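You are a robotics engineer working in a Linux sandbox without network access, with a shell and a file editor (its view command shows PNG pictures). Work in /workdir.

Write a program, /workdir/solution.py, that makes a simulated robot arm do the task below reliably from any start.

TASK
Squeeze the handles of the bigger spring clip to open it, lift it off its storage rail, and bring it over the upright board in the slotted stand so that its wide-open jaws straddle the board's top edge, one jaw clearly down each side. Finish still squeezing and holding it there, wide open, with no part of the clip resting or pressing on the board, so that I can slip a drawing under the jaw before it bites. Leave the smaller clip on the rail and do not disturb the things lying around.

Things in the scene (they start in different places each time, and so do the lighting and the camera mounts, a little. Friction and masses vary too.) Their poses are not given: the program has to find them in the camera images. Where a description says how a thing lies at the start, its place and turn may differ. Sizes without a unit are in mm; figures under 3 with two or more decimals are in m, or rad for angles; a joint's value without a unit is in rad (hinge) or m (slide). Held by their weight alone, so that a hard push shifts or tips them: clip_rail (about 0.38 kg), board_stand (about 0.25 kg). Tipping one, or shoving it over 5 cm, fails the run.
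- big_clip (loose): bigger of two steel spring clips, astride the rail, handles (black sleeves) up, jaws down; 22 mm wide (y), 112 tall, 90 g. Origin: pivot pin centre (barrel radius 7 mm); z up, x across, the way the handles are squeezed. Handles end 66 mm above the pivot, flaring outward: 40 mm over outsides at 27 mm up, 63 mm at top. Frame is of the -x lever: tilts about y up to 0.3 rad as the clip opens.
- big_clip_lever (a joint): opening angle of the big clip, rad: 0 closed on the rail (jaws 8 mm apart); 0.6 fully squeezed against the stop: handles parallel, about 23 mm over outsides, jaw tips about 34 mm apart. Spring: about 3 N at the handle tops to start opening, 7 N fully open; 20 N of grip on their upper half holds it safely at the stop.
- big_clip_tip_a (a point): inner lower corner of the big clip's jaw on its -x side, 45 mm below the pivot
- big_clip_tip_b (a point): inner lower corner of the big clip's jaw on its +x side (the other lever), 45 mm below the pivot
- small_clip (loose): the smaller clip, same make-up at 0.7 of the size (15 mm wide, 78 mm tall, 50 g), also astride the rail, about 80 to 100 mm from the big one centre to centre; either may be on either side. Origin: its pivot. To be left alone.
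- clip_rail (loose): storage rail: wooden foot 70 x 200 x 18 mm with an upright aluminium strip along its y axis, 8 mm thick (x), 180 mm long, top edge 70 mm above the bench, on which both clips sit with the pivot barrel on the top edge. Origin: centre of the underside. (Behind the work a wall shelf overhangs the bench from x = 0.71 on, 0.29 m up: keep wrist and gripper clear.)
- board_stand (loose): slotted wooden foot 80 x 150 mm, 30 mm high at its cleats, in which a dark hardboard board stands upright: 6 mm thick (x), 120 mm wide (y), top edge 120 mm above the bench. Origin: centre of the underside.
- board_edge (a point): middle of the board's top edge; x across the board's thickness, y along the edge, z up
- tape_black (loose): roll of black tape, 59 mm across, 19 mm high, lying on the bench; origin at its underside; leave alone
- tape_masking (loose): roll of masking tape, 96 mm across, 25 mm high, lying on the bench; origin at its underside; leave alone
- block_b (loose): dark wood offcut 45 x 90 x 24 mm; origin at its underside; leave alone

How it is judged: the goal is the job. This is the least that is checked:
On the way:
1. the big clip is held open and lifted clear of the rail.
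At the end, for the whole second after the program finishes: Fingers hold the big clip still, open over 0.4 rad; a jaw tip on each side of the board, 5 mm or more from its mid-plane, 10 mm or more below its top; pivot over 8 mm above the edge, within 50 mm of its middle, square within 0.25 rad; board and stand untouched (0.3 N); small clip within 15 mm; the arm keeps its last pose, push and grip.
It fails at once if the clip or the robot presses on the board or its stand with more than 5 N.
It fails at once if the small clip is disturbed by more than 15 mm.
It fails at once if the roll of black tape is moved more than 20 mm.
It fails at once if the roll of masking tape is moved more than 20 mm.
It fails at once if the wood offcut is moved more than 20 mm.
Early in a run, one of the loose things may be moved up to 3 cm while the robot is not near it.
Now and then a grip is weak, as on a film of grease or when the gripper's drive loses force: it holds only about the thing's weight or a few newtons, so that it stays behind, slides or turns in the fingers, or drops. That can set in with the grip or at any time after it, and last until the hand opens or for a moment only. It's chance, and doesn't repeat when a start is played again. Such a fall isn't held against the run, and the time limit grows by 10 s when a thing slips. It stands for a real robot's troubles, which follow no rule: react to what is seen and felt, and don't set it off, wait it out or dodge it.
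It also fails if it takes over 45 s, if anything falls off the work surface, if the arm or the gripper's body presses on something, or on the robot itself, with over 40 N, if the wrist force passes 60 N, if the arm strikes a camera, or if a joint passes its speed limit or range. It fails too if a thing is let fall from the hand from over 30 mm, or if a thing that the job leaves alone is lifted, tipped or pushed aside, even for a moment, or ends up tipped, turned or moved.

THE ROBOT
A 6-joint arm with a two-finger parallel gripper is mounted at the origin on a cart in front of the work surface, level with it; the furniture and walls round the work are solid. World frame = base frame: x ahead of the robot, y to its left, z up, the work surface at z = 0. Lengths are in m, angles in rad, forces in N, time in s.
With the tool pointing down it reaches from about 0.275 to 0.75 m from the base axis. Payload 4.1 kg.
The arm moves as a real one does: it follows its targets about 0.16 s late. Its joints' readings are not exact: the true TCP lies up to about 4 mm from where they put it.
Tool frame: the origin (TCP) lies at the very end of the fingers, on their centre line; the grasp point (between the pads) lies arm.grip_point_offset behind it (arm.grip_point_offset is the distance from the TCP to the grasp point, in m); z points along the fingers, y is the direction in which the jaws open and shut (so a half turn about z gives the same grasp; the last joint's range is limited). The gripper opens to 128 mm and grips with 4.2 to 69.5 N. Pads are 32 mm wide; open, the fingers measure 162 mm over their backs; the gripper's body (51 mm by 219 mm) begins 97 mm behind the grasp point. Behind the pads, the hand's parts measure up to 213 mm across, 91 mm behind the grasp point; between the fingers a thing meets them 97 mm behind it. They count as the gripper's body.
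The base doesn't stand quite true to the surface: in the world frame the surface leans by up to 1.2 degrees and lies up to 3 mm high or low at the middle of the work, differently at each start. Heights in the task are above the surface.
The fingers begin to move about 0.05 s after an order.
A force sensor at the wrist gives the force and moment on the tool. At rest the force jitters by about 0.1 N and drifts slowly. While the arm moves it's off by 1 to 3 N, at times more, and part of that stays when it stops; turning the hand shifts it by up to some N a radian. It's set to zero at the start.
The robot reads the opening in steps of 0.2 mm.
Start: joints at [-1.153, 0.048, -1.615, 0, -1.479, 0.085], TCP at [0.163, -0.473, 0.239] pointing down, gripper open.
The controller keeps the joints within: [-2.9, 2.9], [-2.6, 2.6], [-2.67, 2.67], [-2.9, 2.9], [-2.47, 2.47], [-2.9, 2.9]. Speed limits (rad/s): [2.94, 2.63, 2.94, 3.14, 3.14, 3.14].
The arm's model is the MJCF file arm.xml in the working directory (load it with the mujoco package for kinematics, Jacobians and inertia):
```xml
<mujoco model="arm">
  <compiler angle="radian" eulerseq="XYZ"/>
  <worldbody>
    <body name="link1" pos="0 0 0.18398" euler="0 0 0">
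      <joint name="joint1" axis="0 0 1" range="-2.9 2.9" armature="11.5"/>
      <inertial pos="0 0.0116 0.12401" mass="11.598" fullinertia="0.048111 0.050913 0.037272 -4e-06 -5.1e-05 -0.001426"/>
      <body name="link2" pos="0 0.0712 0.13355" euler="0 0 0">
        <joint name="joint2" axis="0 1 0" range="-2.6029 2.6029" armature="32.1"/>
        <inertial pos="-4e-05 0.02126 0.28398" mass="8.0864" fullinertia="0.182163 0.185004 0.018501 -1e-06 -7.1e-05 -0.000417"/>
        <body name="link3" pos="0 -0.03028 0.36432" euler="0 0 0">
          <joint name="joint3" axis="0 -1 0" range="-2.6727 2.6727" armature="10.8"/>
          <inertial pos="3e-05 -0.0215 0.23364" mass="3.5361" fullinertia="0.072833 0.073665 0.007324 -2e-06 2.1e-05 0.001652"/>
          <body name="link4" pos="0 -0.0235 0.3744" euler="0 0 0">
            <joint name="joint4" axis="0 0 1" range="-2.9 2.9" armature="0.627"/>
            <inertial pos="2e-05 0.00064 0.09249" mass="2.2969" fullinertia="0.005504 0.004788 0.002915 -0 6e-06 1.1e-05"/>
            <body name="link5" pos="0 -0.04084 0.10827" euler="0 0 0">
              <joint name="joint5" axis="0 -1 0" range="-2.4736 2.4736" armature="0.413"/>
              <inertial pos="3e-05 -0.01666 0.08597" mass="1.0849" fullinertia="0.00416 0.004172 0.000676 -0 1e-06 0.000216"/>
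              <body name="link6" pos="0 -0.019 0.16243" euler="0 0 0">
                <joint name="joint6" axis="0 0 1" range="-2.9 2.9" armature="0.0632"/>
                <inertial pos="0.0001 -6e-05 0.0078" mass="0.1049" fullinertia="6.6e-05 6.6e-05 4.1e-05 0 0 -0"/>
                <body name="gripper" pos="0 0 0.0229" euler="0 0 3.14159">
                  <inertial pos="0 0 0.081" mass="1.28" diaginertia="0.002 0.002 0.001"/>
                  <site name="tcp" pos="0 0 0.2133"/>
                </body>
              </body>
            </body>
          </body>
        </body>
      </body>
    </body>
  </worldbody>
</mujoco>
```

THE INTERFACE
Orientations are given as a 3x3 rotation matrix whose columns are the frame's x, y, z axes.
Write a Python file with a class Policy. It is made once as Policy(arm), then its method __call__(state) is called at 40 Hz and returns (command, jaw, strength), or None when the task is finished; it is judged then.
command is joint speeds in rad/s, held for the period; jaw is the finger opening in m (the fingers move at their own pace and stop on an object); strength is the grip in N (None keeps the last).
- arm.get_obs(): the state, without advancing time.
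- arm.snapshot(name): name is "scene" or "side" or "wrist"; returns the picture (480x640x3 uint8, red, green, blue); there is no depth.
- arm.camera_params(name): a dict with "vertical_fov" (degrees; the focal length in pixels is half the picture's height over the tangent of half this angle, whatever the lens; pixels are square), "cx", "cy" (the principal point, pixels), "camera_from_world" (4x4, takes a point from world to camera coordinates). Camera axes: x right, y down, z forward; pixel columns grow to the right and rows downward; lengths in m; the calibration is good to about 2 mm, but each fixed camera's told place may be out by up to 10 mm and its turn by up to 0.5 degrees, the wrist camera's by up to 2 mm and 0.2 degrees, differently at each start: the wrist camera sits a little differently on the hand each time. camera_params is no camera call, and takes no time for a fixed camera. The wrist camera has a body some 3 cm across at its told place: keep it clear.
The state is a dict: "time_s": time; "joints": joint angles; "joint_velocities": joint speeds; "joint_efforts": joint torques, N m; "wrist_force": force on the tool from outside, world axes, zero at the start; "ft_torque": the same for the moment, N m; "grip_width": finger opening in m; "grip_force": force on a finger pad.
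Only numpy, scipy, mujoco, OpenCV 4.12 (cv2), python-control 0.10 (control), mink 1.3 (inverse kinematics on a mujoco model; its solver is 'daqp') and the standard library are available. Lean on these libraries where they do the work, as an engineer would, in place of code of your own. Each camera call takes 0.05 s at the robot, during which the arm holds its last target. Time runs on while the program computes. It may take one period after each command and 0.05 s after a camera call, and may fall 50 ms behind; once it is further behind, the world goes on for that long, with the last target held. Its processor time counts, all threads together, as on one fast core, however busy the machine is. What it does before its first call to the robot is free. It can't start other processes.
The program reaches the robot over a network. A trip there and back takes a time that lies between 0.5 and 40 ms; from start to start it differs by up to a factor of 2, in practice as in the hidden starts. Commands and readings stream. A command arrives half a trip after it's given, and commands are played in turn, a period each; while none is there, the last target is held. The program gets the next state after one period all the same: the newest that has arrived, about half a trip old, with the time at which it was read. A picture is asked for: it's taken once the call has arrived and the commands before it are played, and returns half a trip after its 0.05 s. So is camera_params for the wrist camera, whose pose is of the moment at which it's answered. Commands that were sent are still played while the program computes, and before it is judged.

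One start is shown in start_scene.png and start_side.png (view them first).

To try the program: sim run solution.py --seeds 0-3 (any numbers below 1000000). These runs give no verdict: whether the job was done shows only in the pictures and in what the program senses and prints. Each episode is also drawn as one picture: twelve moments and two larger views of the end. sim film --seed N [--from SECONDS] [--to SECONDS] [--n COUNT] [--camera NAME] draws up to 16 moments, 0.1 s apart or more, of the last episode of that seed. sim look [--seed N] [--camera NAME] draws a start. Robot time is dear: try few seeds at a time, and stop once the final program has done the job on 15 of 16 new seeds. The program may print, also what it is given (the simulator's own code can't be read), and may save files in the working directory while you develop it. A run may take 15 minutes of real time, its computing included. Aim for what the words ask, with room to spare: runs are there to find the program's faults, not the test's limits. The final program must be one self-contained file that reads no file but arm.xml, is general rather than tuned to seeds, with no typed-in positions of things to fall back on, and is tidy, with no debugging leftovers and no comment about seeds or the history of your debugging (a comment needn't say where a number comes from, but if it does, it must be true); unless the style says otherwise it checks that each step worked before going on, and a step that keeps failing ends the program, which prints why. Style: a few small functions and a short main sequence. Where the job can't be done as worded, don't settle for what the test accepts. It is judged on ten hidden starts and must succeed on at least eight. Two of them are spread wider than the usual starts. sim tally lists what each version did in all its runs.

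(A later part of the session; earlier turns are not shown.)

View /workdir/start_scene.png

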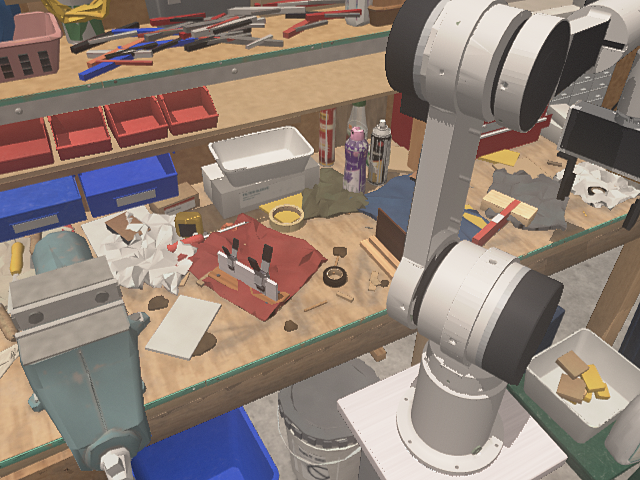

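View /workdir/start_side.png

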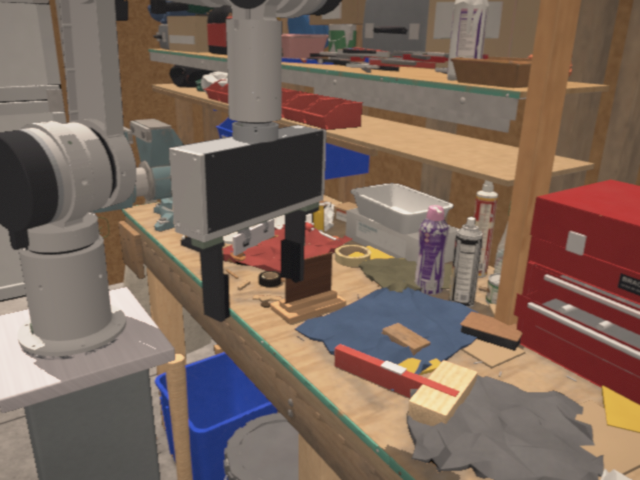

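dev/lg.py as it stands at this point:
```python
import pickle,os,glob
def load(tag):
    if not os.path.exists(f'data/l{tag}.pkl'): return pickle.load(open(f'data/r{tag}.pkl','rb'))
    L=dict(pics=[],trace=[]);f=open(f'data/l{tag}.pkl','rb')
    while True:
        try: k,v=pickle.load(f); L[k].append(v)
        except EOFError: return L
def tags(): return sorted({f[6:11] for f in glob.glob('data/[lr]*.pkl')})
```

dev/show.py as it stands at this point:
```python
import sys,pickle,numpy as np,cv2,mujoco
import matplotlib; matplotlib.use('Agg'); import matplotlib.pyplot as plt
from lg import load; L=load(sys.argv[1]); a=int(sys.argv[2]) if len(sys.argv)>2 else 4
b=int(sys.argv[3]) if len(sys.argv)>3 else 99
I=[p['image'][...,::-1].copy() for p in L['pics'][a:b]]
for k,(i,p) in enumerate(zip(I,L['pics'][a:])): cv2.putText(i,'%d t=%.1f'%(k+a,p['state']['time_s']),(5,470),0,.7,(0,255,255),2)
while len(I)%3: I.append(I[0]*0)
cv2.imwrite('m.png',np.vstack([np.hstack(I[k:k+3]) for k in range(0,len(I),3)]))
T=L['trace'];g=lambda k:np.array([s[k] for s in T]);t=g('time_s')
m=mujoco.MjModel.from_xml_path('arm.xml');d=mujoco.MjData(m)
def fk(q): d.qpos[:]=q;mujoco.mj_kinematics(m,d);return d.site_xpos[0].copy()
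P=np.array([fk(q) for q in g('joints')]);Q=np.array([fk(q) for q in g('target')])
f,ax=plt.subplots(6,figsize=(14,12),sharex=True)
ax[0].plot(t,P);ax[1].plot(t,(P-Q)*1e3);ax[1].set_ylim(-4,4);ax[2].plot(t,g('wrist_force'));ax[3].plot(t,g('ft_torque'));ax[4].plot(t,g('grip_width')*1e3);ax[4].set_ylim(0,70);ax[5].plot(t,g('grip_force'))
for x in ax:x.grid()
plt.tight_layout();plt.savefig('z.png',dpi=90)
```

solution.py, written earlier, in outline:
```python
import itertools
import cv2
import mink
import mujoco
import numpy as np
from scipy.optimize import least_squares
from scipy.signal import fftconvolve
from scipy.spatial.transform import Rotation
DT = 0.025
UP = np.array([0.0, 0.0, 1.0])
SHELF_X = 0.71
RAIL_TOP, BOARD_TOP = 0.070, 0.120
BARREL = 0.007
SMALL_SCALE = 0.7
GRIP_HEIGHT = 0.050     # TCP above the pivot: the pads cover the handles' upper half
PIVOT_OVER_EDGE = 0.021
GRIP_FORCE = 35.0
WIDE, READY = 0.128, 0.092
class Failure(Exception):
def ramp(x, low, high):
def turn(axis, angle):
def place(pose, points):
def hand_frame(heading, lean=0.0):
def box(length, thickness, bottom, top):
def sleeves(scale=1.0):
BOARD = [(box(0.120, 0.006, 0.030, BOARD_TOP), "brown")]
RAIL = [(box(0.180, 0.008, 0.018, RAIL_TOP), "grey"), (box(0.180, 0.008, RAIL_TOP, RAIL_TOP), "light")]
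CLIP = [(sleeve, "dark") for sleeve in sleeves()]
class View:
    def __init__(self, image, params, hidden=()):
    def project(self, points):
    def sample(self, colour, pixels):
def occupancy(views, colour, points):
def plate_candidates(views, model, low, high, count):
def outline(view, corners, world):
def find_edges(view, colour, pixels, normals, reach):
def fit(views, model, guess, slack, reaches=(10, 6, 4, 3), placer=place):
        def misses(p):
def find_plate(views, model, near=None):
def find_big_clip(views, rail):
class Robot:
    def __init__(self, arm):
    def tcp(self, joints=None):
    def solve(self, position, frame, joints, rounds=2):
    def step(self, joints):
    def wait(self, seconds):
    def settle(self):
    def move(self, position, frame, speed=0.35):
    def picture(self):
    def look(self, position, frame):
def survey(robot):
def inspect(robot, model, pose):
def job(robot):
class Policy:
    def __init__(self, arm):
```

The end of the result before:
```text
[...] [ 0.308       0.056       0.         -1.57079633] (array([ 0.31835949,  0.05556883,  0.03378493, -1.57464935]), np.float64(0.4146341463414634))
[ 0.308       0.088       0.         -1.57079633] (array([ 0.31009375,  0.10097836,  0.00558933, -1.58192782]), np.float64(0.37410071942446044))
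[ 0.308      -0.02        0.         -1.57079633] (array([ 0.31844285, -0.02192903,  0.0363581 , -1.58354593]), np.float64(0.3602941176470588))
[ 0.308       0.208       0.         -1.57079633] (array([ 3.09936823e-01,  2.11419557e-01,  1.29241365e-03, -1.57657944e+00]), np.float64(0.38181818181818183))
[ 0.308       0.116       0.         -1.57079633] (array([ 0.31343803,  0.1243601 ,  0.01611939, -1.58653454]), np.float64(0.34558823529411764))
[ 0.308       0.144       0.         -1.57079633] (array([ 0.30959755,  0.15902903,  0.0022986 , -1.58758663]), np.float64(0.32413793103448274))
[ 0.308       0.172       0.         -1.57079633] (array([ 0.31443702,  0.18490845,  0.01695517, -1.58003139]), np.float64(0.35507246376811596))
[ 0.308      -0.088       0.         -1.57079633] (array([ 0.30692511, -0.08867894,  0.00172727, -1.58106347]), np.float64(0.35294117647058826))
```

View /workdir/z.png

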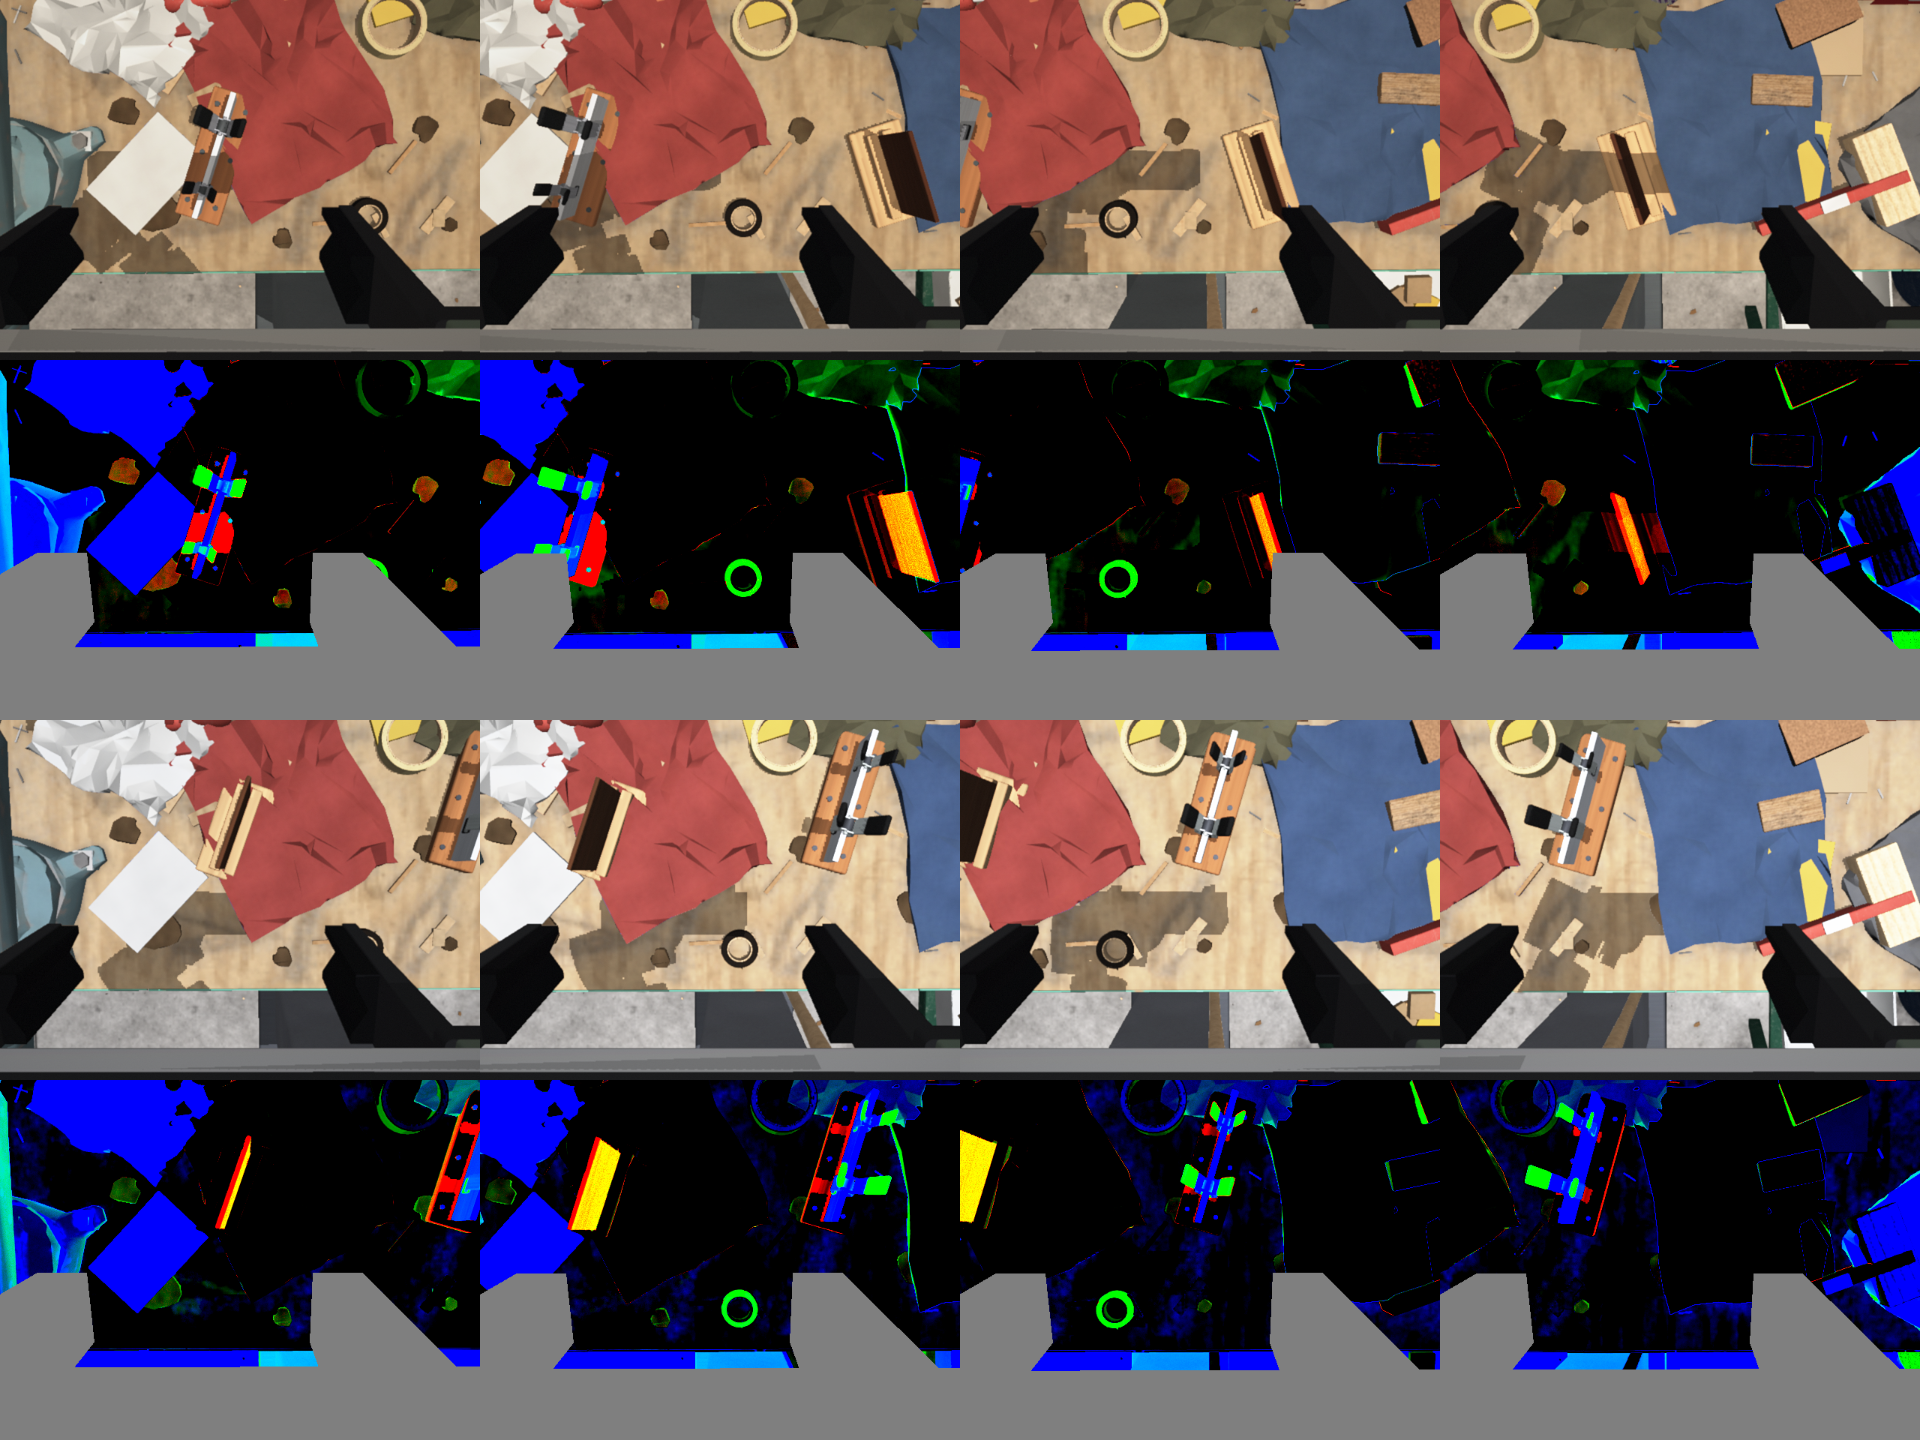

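```bash
cd /workdir; cat > dev/crops.py <<'E'
import sys; sys.path[:0]=['.','dev']
from lg import *; import numpy as np,cv2
cols=[]
for tag in sys.argv[1:]:
    L=load(tag)['pics']
    cols.append(np.vstack([cv2.resize(p['image'][200:400,200:360,::-1],None,fx=2,fy=2,interpolation=cv2.INTER_CUBIC) for p in (L[-4],L[-3],L[-1])]))
cv2.imwrite('z.png',np.hstack(cols))
E
python dev/crops.py 97315 56320 87461 12968 26481 17791
python - <<'E'
import sys; sys.path[:0]=['.','dev']
from solution import *; import pickle
D=pickle.load(open('data/s01_1053.pkl','rb'))
V={d[0]:View(d[1],d[2]) for d in D}
I=[]
for n in ('scene','side'):
    im=cv2.resize([d[1] for d in D if d[0]==n][0][...,::-1],None,fx=1.5,fy=1.5)
    for x in np.arange(.3,.91,.1):
        for y in np.arange(-.5,.61,.1):
            p=(V[n].project(np.array([x,y,0]))*1.5).astype(int); cv2.circle(im,tuple(p),2,(0,255,0),-1); cv2.putText(im,'%d,%d'%(round(x*10),round(y*10)),tuple(p),0,.35,(255,255,0))
    I.append(im)
cv2.imwrite('m.png',np.hstack(I))
E
```

View /workdir/z.png

View /workdir/m.png

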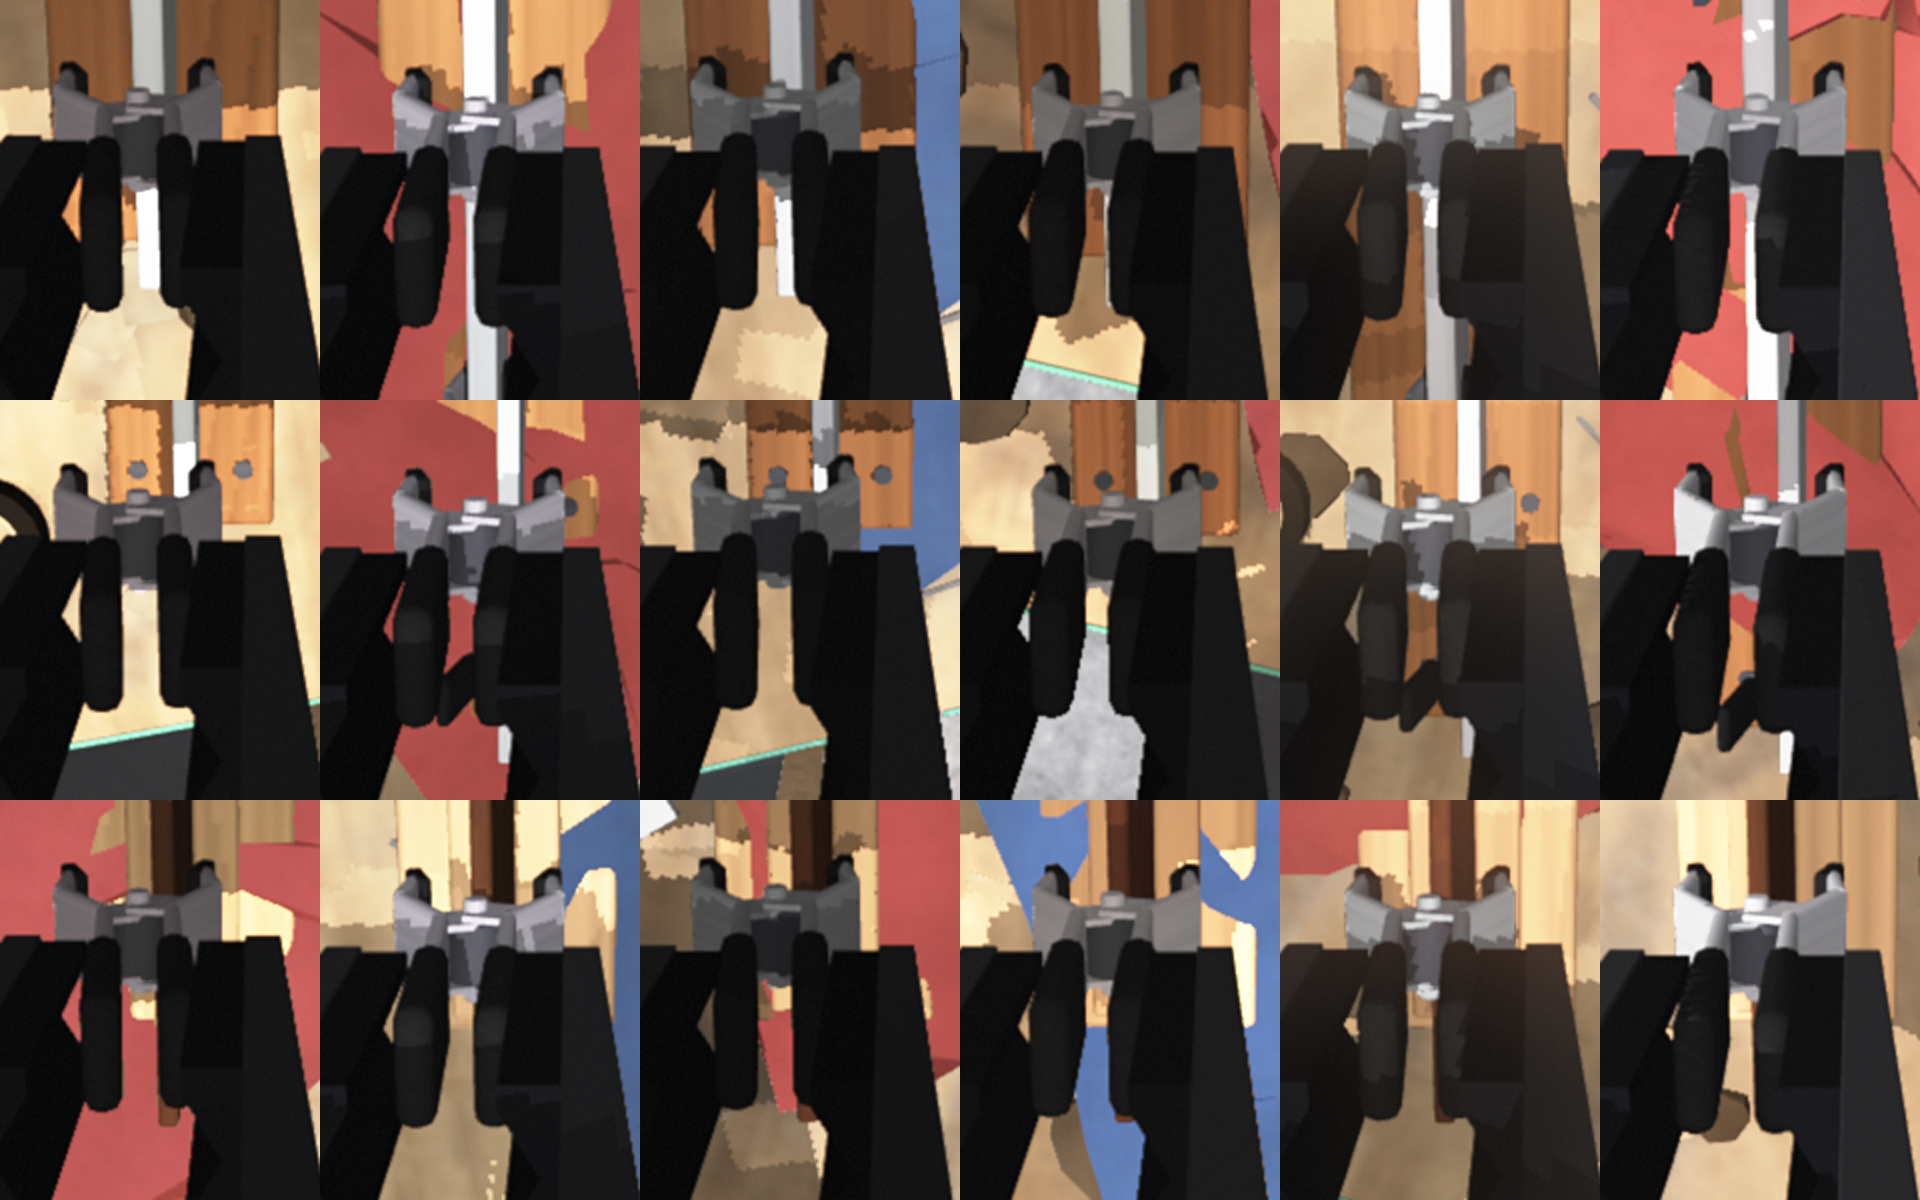

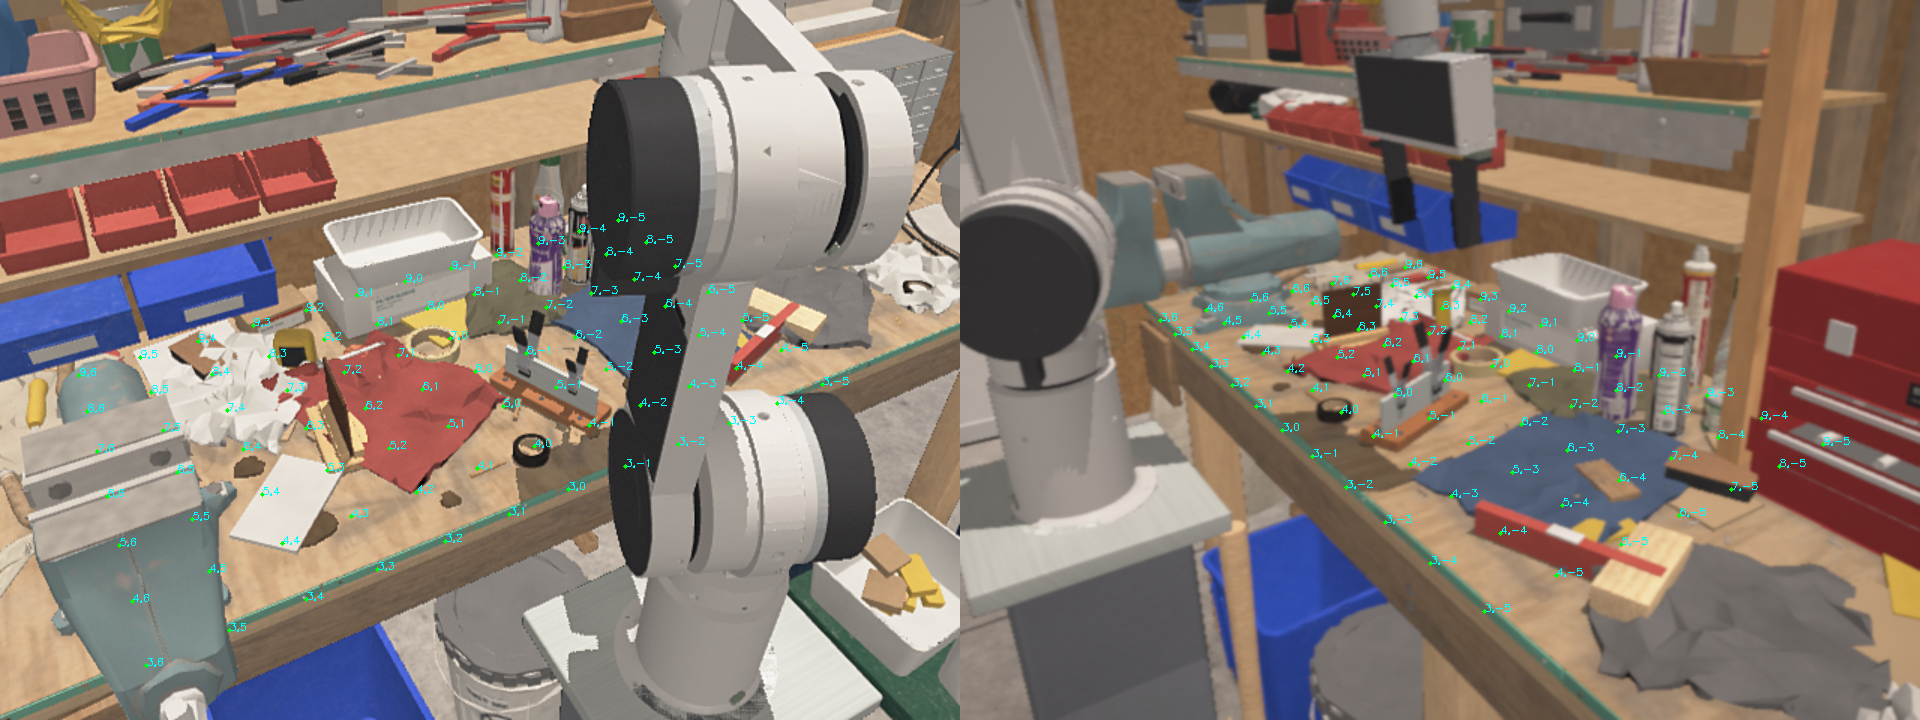

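```bash
cd /workdir; cat > dev/t4.py <<'E'
import sys; sys.path[:0]=['.','dev']
from solution import *
from lg import *
np.set_printoptions(suppress=True,precision=4)
m=mujoco.MjModel.from_xml_path('arm.xml');d=mujoco.MjData(m)
def fk(q): d.qpos[:]=q;mujoco.mj_kinematics(m,d);return d.site_xpos[0].copy(),d.site_xmat[0].reshape(3,3).copy()
clips={'97315':[ 0.462,-0.1097,0.076,-0.1869],'56320':[0.6087,0.1654,0.078,-0.0931],'87461':[0.4663,-0.2413,0.0776,-0.2382],'12968':[0.4211,0.262,0.0775,0.2638],'26481':[0.584,-0.1298,0.0766,0.2598],'17791':[0.5249,0.1579,0.0678,-0.4073]}
LM=np.array([(a,s*b,z) for a,b,z in [(-.011,.0085,.072),(.0115,.0195,-.043),(.011,.008,.031),(.011,0,0)] for s in (-1,1)])
cols=[]
for tag,c in clips.items():
    L=load(tag)['pics']; c=np.array(c); col=[]
    p0,R0=fk(L[-4]['state']['joints']); loc=(place(c,LM)-p0)@R0; print(((c[:3]-p0)@R0)*1e3)
    for p in (L[-4],L[-1]):
        v=View(p['image'],p['params']); P,R=fk(p['state']['joints']); im=cv2.resize(p['image'][200:400,220:340,::-1],None,fx=2.5,fy=2.5,interpolation=cv2.INTER_CUBIC)
        for u in v.project(loc@R.T+P): cv2.circle(im,tuple(((u-[220,200]+.5)*2.5).astype(int)),2,(0,255,0),-1)
        col.append(im)
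    cols.append(np.vstack(col))
cv2.imwrite('z.png',np.hstack(cols))
L=load('17791')['pics'];c=np.array(clips['17791']);o=[]
for p in L[6:9]:
    v=View(p['image'],p['params']);u=v.project(c[:3]+.04*UP).astype(int)-[100,75];im=cv2.resize(p['image'][u[1]:u[1]+150,u[0]:u[0]+200,::-1],None,fx=3,fy=3,interpolation=cv2.INTER_CUBIC)
    for s in sleeves(): cv2.polylines(im,[cv2.convexHull(((v.project(place(c,s))-u+.5)*3).astype(np.int32))],True,(0,255,0))
    o.append(im)
cv2.imwrite('z.png',np.vstack([np.hstack(cols),np.hstack(o)]))
E
python dev/t4.py
```

View /workdir/z.png

```text
[-1.6036 -0.4196 51.2453]
[-1.1087  0.5066 51.1976]
[-0.8716 -0.6522 50.621 ]
[-1.8643  0.695  51.5017]
[-1.0563 -0.6872 50.9285]
[-1.1204  1.1341 51.2175]
```

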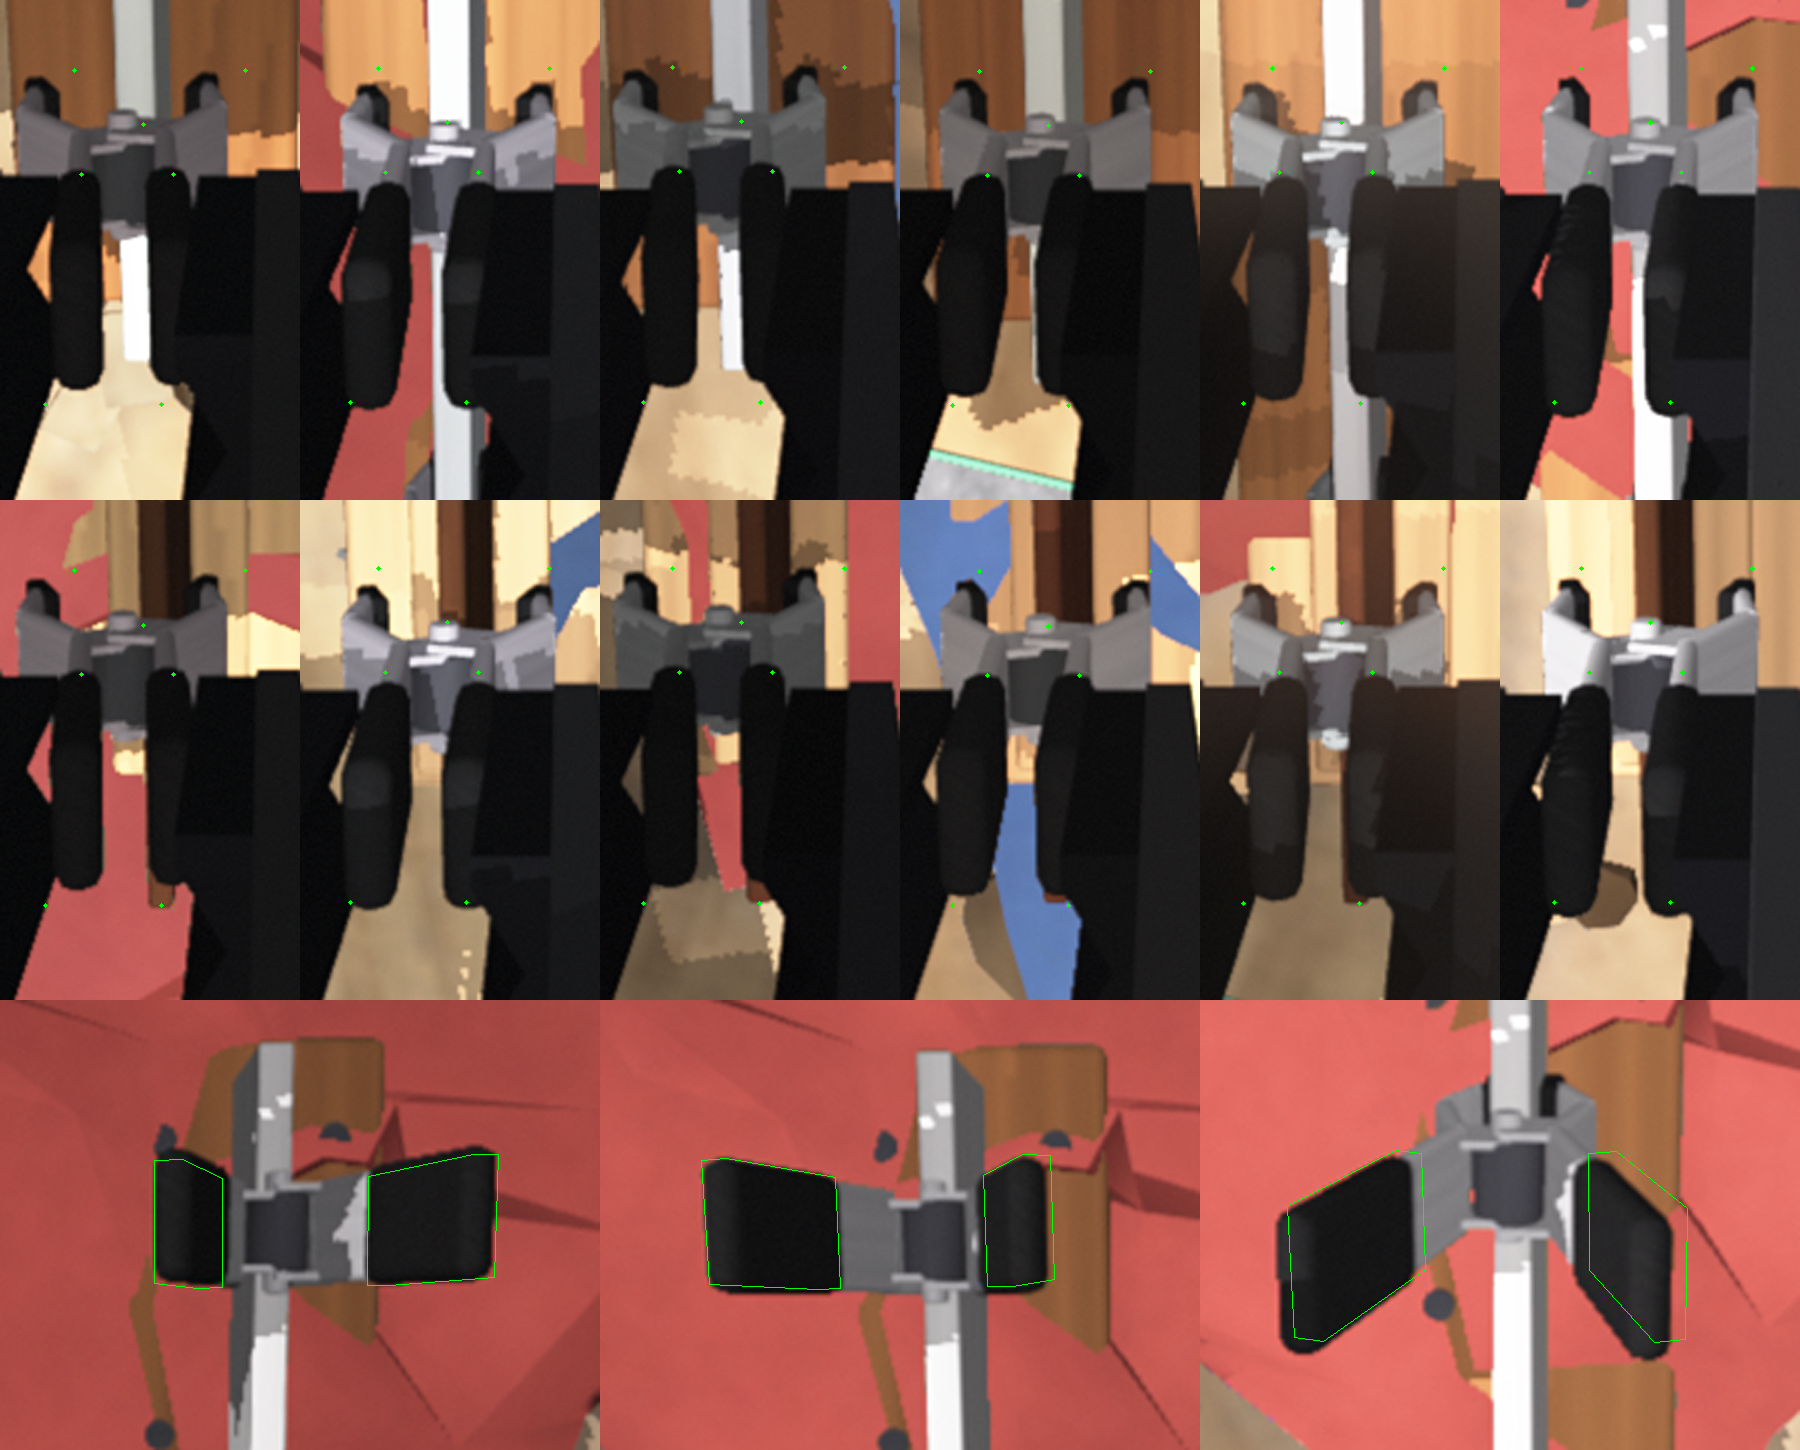

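```bash
cd /workdir; cat > dev/t5.py <<'E'
import sys,time; sys.path[:0]=['.','dev']
from solution import *
from lg import *
from scipy.optimize import differential_evolution
np.set_printoptions(suppress=True,precision=3)
m=mujoco.MjModel.from_xml_path('arm.xml');d=mujoco.MjData(m)
def fk(q): d.qpos[:]=q;mujoco.mj_kinematics(m,d);return d.site_xpos[0].copy(),d.site_xmat[0].reshape(3,3).copy()
clips={'97315':[ 0.462,-0.1097,0.076,-0.1869],'56320':[0.6087,0.1654,0.078,-0.0931],'87461':[0.4663,-0.2413,0.0776,-0.2382],'12968':[0.4211,0.262,0.0775,0.2638],'26481':[0.584,-0.1298,0.0766,0.2598],'17791':[0.5249,0.1579,0.0678,-0.4073]}
MARKS=np.array([(a,s*b,z,-s*u,v) for s in (-1,1) for a,b,z,u,v in [
 (-.0105,.0070,.0715,0,1),(-.0105,.0080,.0715,0,1),(.0105,.008,.031,0,-1),(.0105,.007,.031,0,-1),(.008,.0185,-.043,0,-1),(.008,.0195,-.043,0,-1),
 (.004,.0160,-.043,-1,0),(.002,.0160,-.043,-1,0),(.0075,.0050,.031,-1,0),(.005,.0050,.031,-1,0),(-.007,.0040,.070,-1,0),(0.0,.0040,.070,-1,0)]])
H=.06
def pts(p,P):
    R=Rotation.from_euler('yx',p[3:].T).as_matrix()
    return (P-H*UP)@R.transpose(0,2,1)+H*UP+p[:3].T[:,None]
cols=[]
for tag,c in clips.items():
    L=load(tag)['pics']; c=np.array(c); col=[]
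    p0,R0=fk(L[-4]['state']['joints'])
    for p in (L[-4],L[-3],L[-2],L[-1]):
        v=View(p['image'],p['params']); P,R=fk(p['state']['joints']); im=cv2.resize(p['image'][200:400,220:340,::-1],None,fx=2,fy=2,interpolation=cv2.INTER_CUBIC)
        v.maps['v']=np.log(p['image'].max(2).astype(np.float32)+10)
        px=lambda x:v.project((place(c,pts(x,MARKS[:,:3]))-p0)@R0@R.T+P)
        def con(x):
            u=px(x);n=MARKS[:,3:]
            return sum(np.clip(v.sample('v',u+k*n)-v.sample('v',u-k*n),0,.7) for k in (1.5,3))/1.4
        sl=np.array([.003,.003,.015,.2,.15])
        t=time.time()
        r=differential_evolution(lambda x:-con(x).mean(1)+.02*((x.T/sl)**2).sum(1),[(-.006,.006),(-.005,.005),(-.025,.005),(-.3,.3),(-.15,.15)],vectorized=True,updating='deferred',popsize=40,maxiter=50,polish=False,seed=0,tol=0,recombination=.9,strategy='randtobest1bin')
        print(tag,r.x*[1e3,1e3,1e3,1,1],round(r.fun,2),round(time.time()-t,2),pts(r.x[:,None],np.array([[0,0,0],[0,0,-.042]]))[0].ravel()*1e3)
        for u,k in zip(px(r.x[:,None])[0],con(r.x[:,None])[0]): cv2.circle(im,tuple(((u-[220,200]+.5)*2).astype(int)),1,(0,255,0) if k>.5 else (0,0,255),-1)
        col.append(im)
    cols.append(np.vstack(col))
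cv2.imwrite('z.png',np.hstack(cols))
E
python dev/t5.py
```

View /workdir/z.png

```text
97315 [ -2.478  -1.288 -10.261  -0.031   0.105] -0.9 0.2 [ -0.613   4.995  -9.902   0.693   9.394 -51.651]
97315 [-0.982 -1.634 -7.751 -0.018  0.106] -0.93 0.19 [  0.116   4.737  -7.401   0.884   9.197 -49.157]
97315 [-0.511 -1.481 -6.202 -0.011  0.093] -0.85 0.2 [  0.168   4.081  -5.94    0.643   7.974 -47.756]
97315 [-0.93  -1.434 -7.147 -0.009  0.091] -0.85 0.2 [ -0.389   4.046  -6.894  -0.01    7.881 -48.717]
56320 [-2.037 -0.994 -1.555 -0.021  0.036] -0.85 0.21 [ -0.787   1.137  -1.504   0.087   2.628 -43.469]
56320 [-2.631 -0.871 -3.12  -0.019  0.035] -0.78 0.2 [ -1.479   1.248  -3.071  -0.673   2.732 -45.037]
56320 [-1.531 -1.113 -0.999 -0.013  0.036] -0.87 0.21 [ -0.768   1.073  -0.954  -0.233   2.602 -42.923]
56320 [-1.717 -1.095 -1.32  -0.013  0.037] -0.88 0.21 [ -0.925   1.104  -1.274  -0.371   2.643 -43.243]
87461 [-2.049 -0.464 -9.424 -0.04   0.099] -0.83 0.19 [  0.346   5.464  -9.082   2.023   9.614 -50.843]
87461 [ -2.43   -0.474 -10.052  -0.036   0.098] -0.85 0.18 [ -0.243   5.394  -9.725   1.289   9.501 -51.495]
87461 [ -3.597  -0.196 -12.501  -0.045   0.098] -0.79 0.21 [ -0.915   5.673 -12.153   0.963   9.781 -53.909]
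87461 [ -3.082  -0.598 -10.095  -0.043   0.101] -0.79 0.19 [ -0.495   5.424  -9.736   1.316   9.639 -51.484]
12968 [-2.415  0.761 -7.399 -0.028  0.033] -0.86 0.18 [ -0.728   2.756  -7.342   0.453   4.152 -49.302]
12968 [-1.97   0.668 -6.796 -0.024  0.031] -0.86 0.22 [ -0.543   2.544  -6.75    0.456   3.856 -48.718]
12968 [-1.418  0.536 -5.901 -0.023  0.033] -0.88 0.2 [ -0.03    2.499  -5.853   0.942   3.874 -47.819]
12968 [-3.072  0.719 -7.798 -0.024  0.034] -0.86 0.18 [ -1.623   2.757  -7.746  -0.608   4.183 -49.71 ]
26481 [-0.431 -2.063 -0.721 -0.001  0.076] -0.71 0.18 [ -0.393   2.487  -0.548  -0.366   5.673 -42.427]
26481 [-0.995 -0.2   -2.534  0.001  0.033] -0.67 0.17 [ -1.075   1.793  -2.501  -1.131   3.189 -44.478]
26481 [-2.843 -2.042 -6.523 -0.017  0.062] -0.72 0.19 [ -1.809   1.693  -6.397  -1.085   4.307 -48.31 ]
26481 [-2.489 -1.567 -5.653 -0.014  0.062] -0.72 0.18 [ -1.659   2.18   -5.53   -1.078   4.802 -47.444]
17791 [-1.997 -1.037  0.658 -0.037  0.039] -0.87 0.2 [  0.205   1.28    0.743   1.747   2.902 -41.197]
17791 [-2.997 -0.669 -1.316 -0.039  0.035] -0.8 0.2 [ -0.659   1.403  -1.235   0.977   2.853 -43.178]
17791 [-2.524 -0.679 -0.559 -0.039  0.037] -0.87 0.2 [ -0.181   1.512  -0.473   1.459   3.046 -42.413]
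17791 [-2.52  -0.699 -0.587 -0.039  0.036] -0.87 0.19 [ -0.191   1.474  -0.503   1.44    2.995 -42.443]
```

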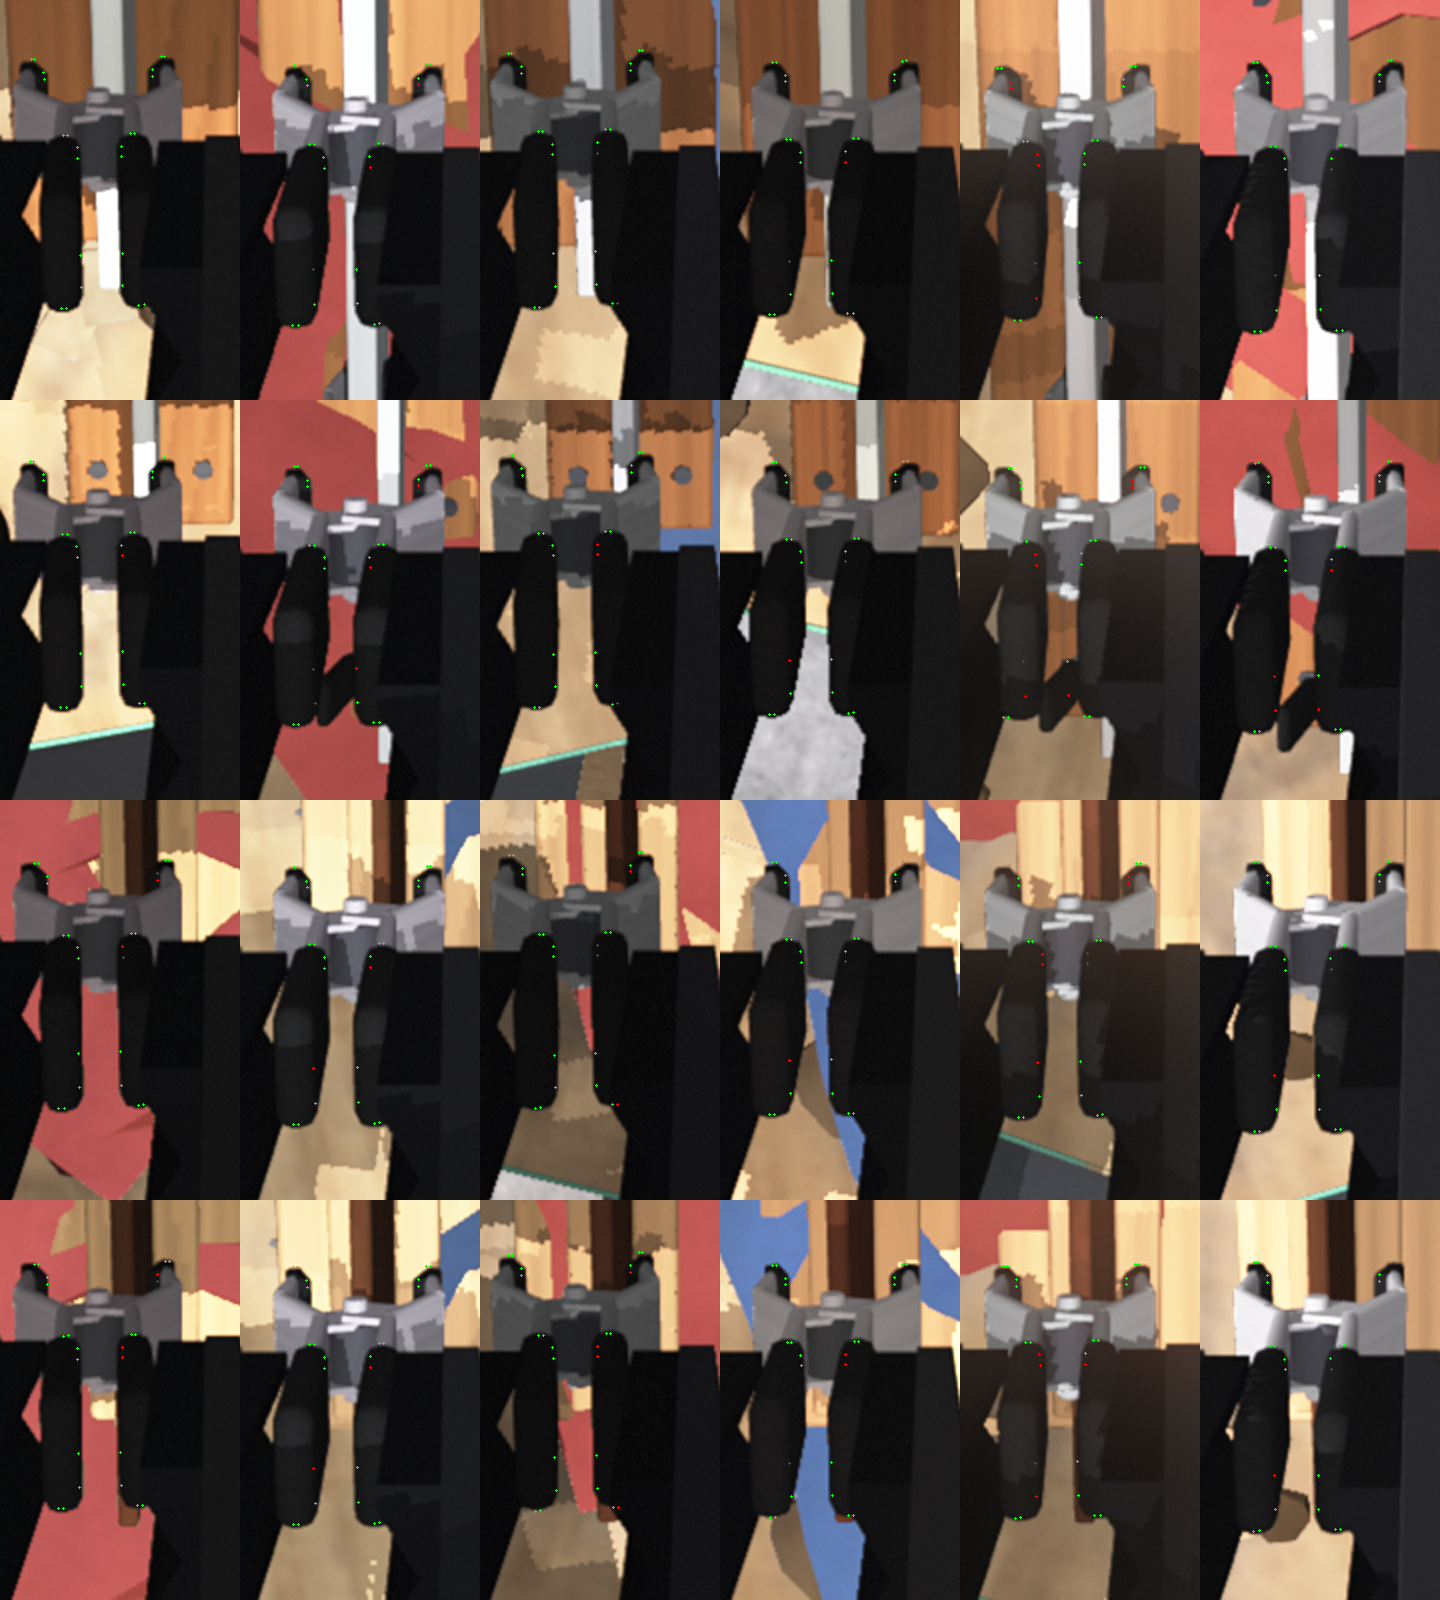

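```bash
cd /workdir; cat > dev/t6.py <<'E'
exec(open('dev/t5.py').read().split('cols=[]')[0])
for tag,c in clips.items():
    L=load(tag)['pics']; p=L[3]; P,R=fk(p['state']['joints']); w=p['state']['grip_width']/2
    v=View(np.max([q['image'] for q in L[:4]],0),p['params'])
    o=[]
    for x in (.012,.008,-.01):
        pts_=np.array([[x,-w,0],[x,w,0]])@R.T+P
        off,con=find_edges(v,'light',v.project(pts_),np.array([[-1.,0],[1,0]]),12)
        off,con=find_edges(v,'dark',v.project(pts_),np.array([[1.,0],[-1,0]]),14)
        o+=[(off[0]-off[1])/2*.2/520*1e3,(off[0]+off[1])/2*.2/520*1e3]
    h=L[8]; vh=View(h['image'],h['params'],h['hidden']); c=np.array(c)
    c2,q=fit([vh],CLIP,c,np.array([.003,.003,.00005,.003]),(8,4,3))
    p0,R0=fk(L[-4]['state']['joints'])
    T=load(tag)['trace']; t0=L[-4]['state']['time_s']
    print(tag,np.array(o),'hover',(c2[:3]-p0)@R0*1e3,round(q,2),'F',L[-4]['state']['wrist_force']@R0)
E
python dev/t6.py; python dev/show.py 97315
```

View /workdir/z.png

```text
97315 [ 1.891 -0.282  1.936 -2.464  1.845 -0.362] hover [-1.619 -1.67  51.263] 0.65 F [ 0.611  0.87  -2.92 ]
56320 [ 1.685 -1.057  1.628 -1.766  1.562 -2.286] hover [-2.233 -0.52  51.206] 1.0 F [-0.071  0.041 -1.716]
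87461 [ 0.733 -0.711  0.775 -1.622  0.675 -1.808] hover [-0.697 -2.006 50.638] 0.65 F [ 0.62   0.505 -2.831]
12968 [ 0.708 -0.655  0.604 -1.52   0.743 -1.856] hover [-2.068 -0.838 51.521] 0.73 F [ 2.124 -0.712 -3.378]
26481 [ 2.058 -0.774  2.034 -2.012  2.054 -1.633] hover [-2.142 -0.706 50.944] 0.92 F [ 0.171  0.328 -2.94 ]
17791 [ 2.161 -0.209  1.988 -0.746  2.175 -1.809] hover [-3.3   -1.162 51.226] 1.0 F [ 0.791 -0.731 -2.774]
```

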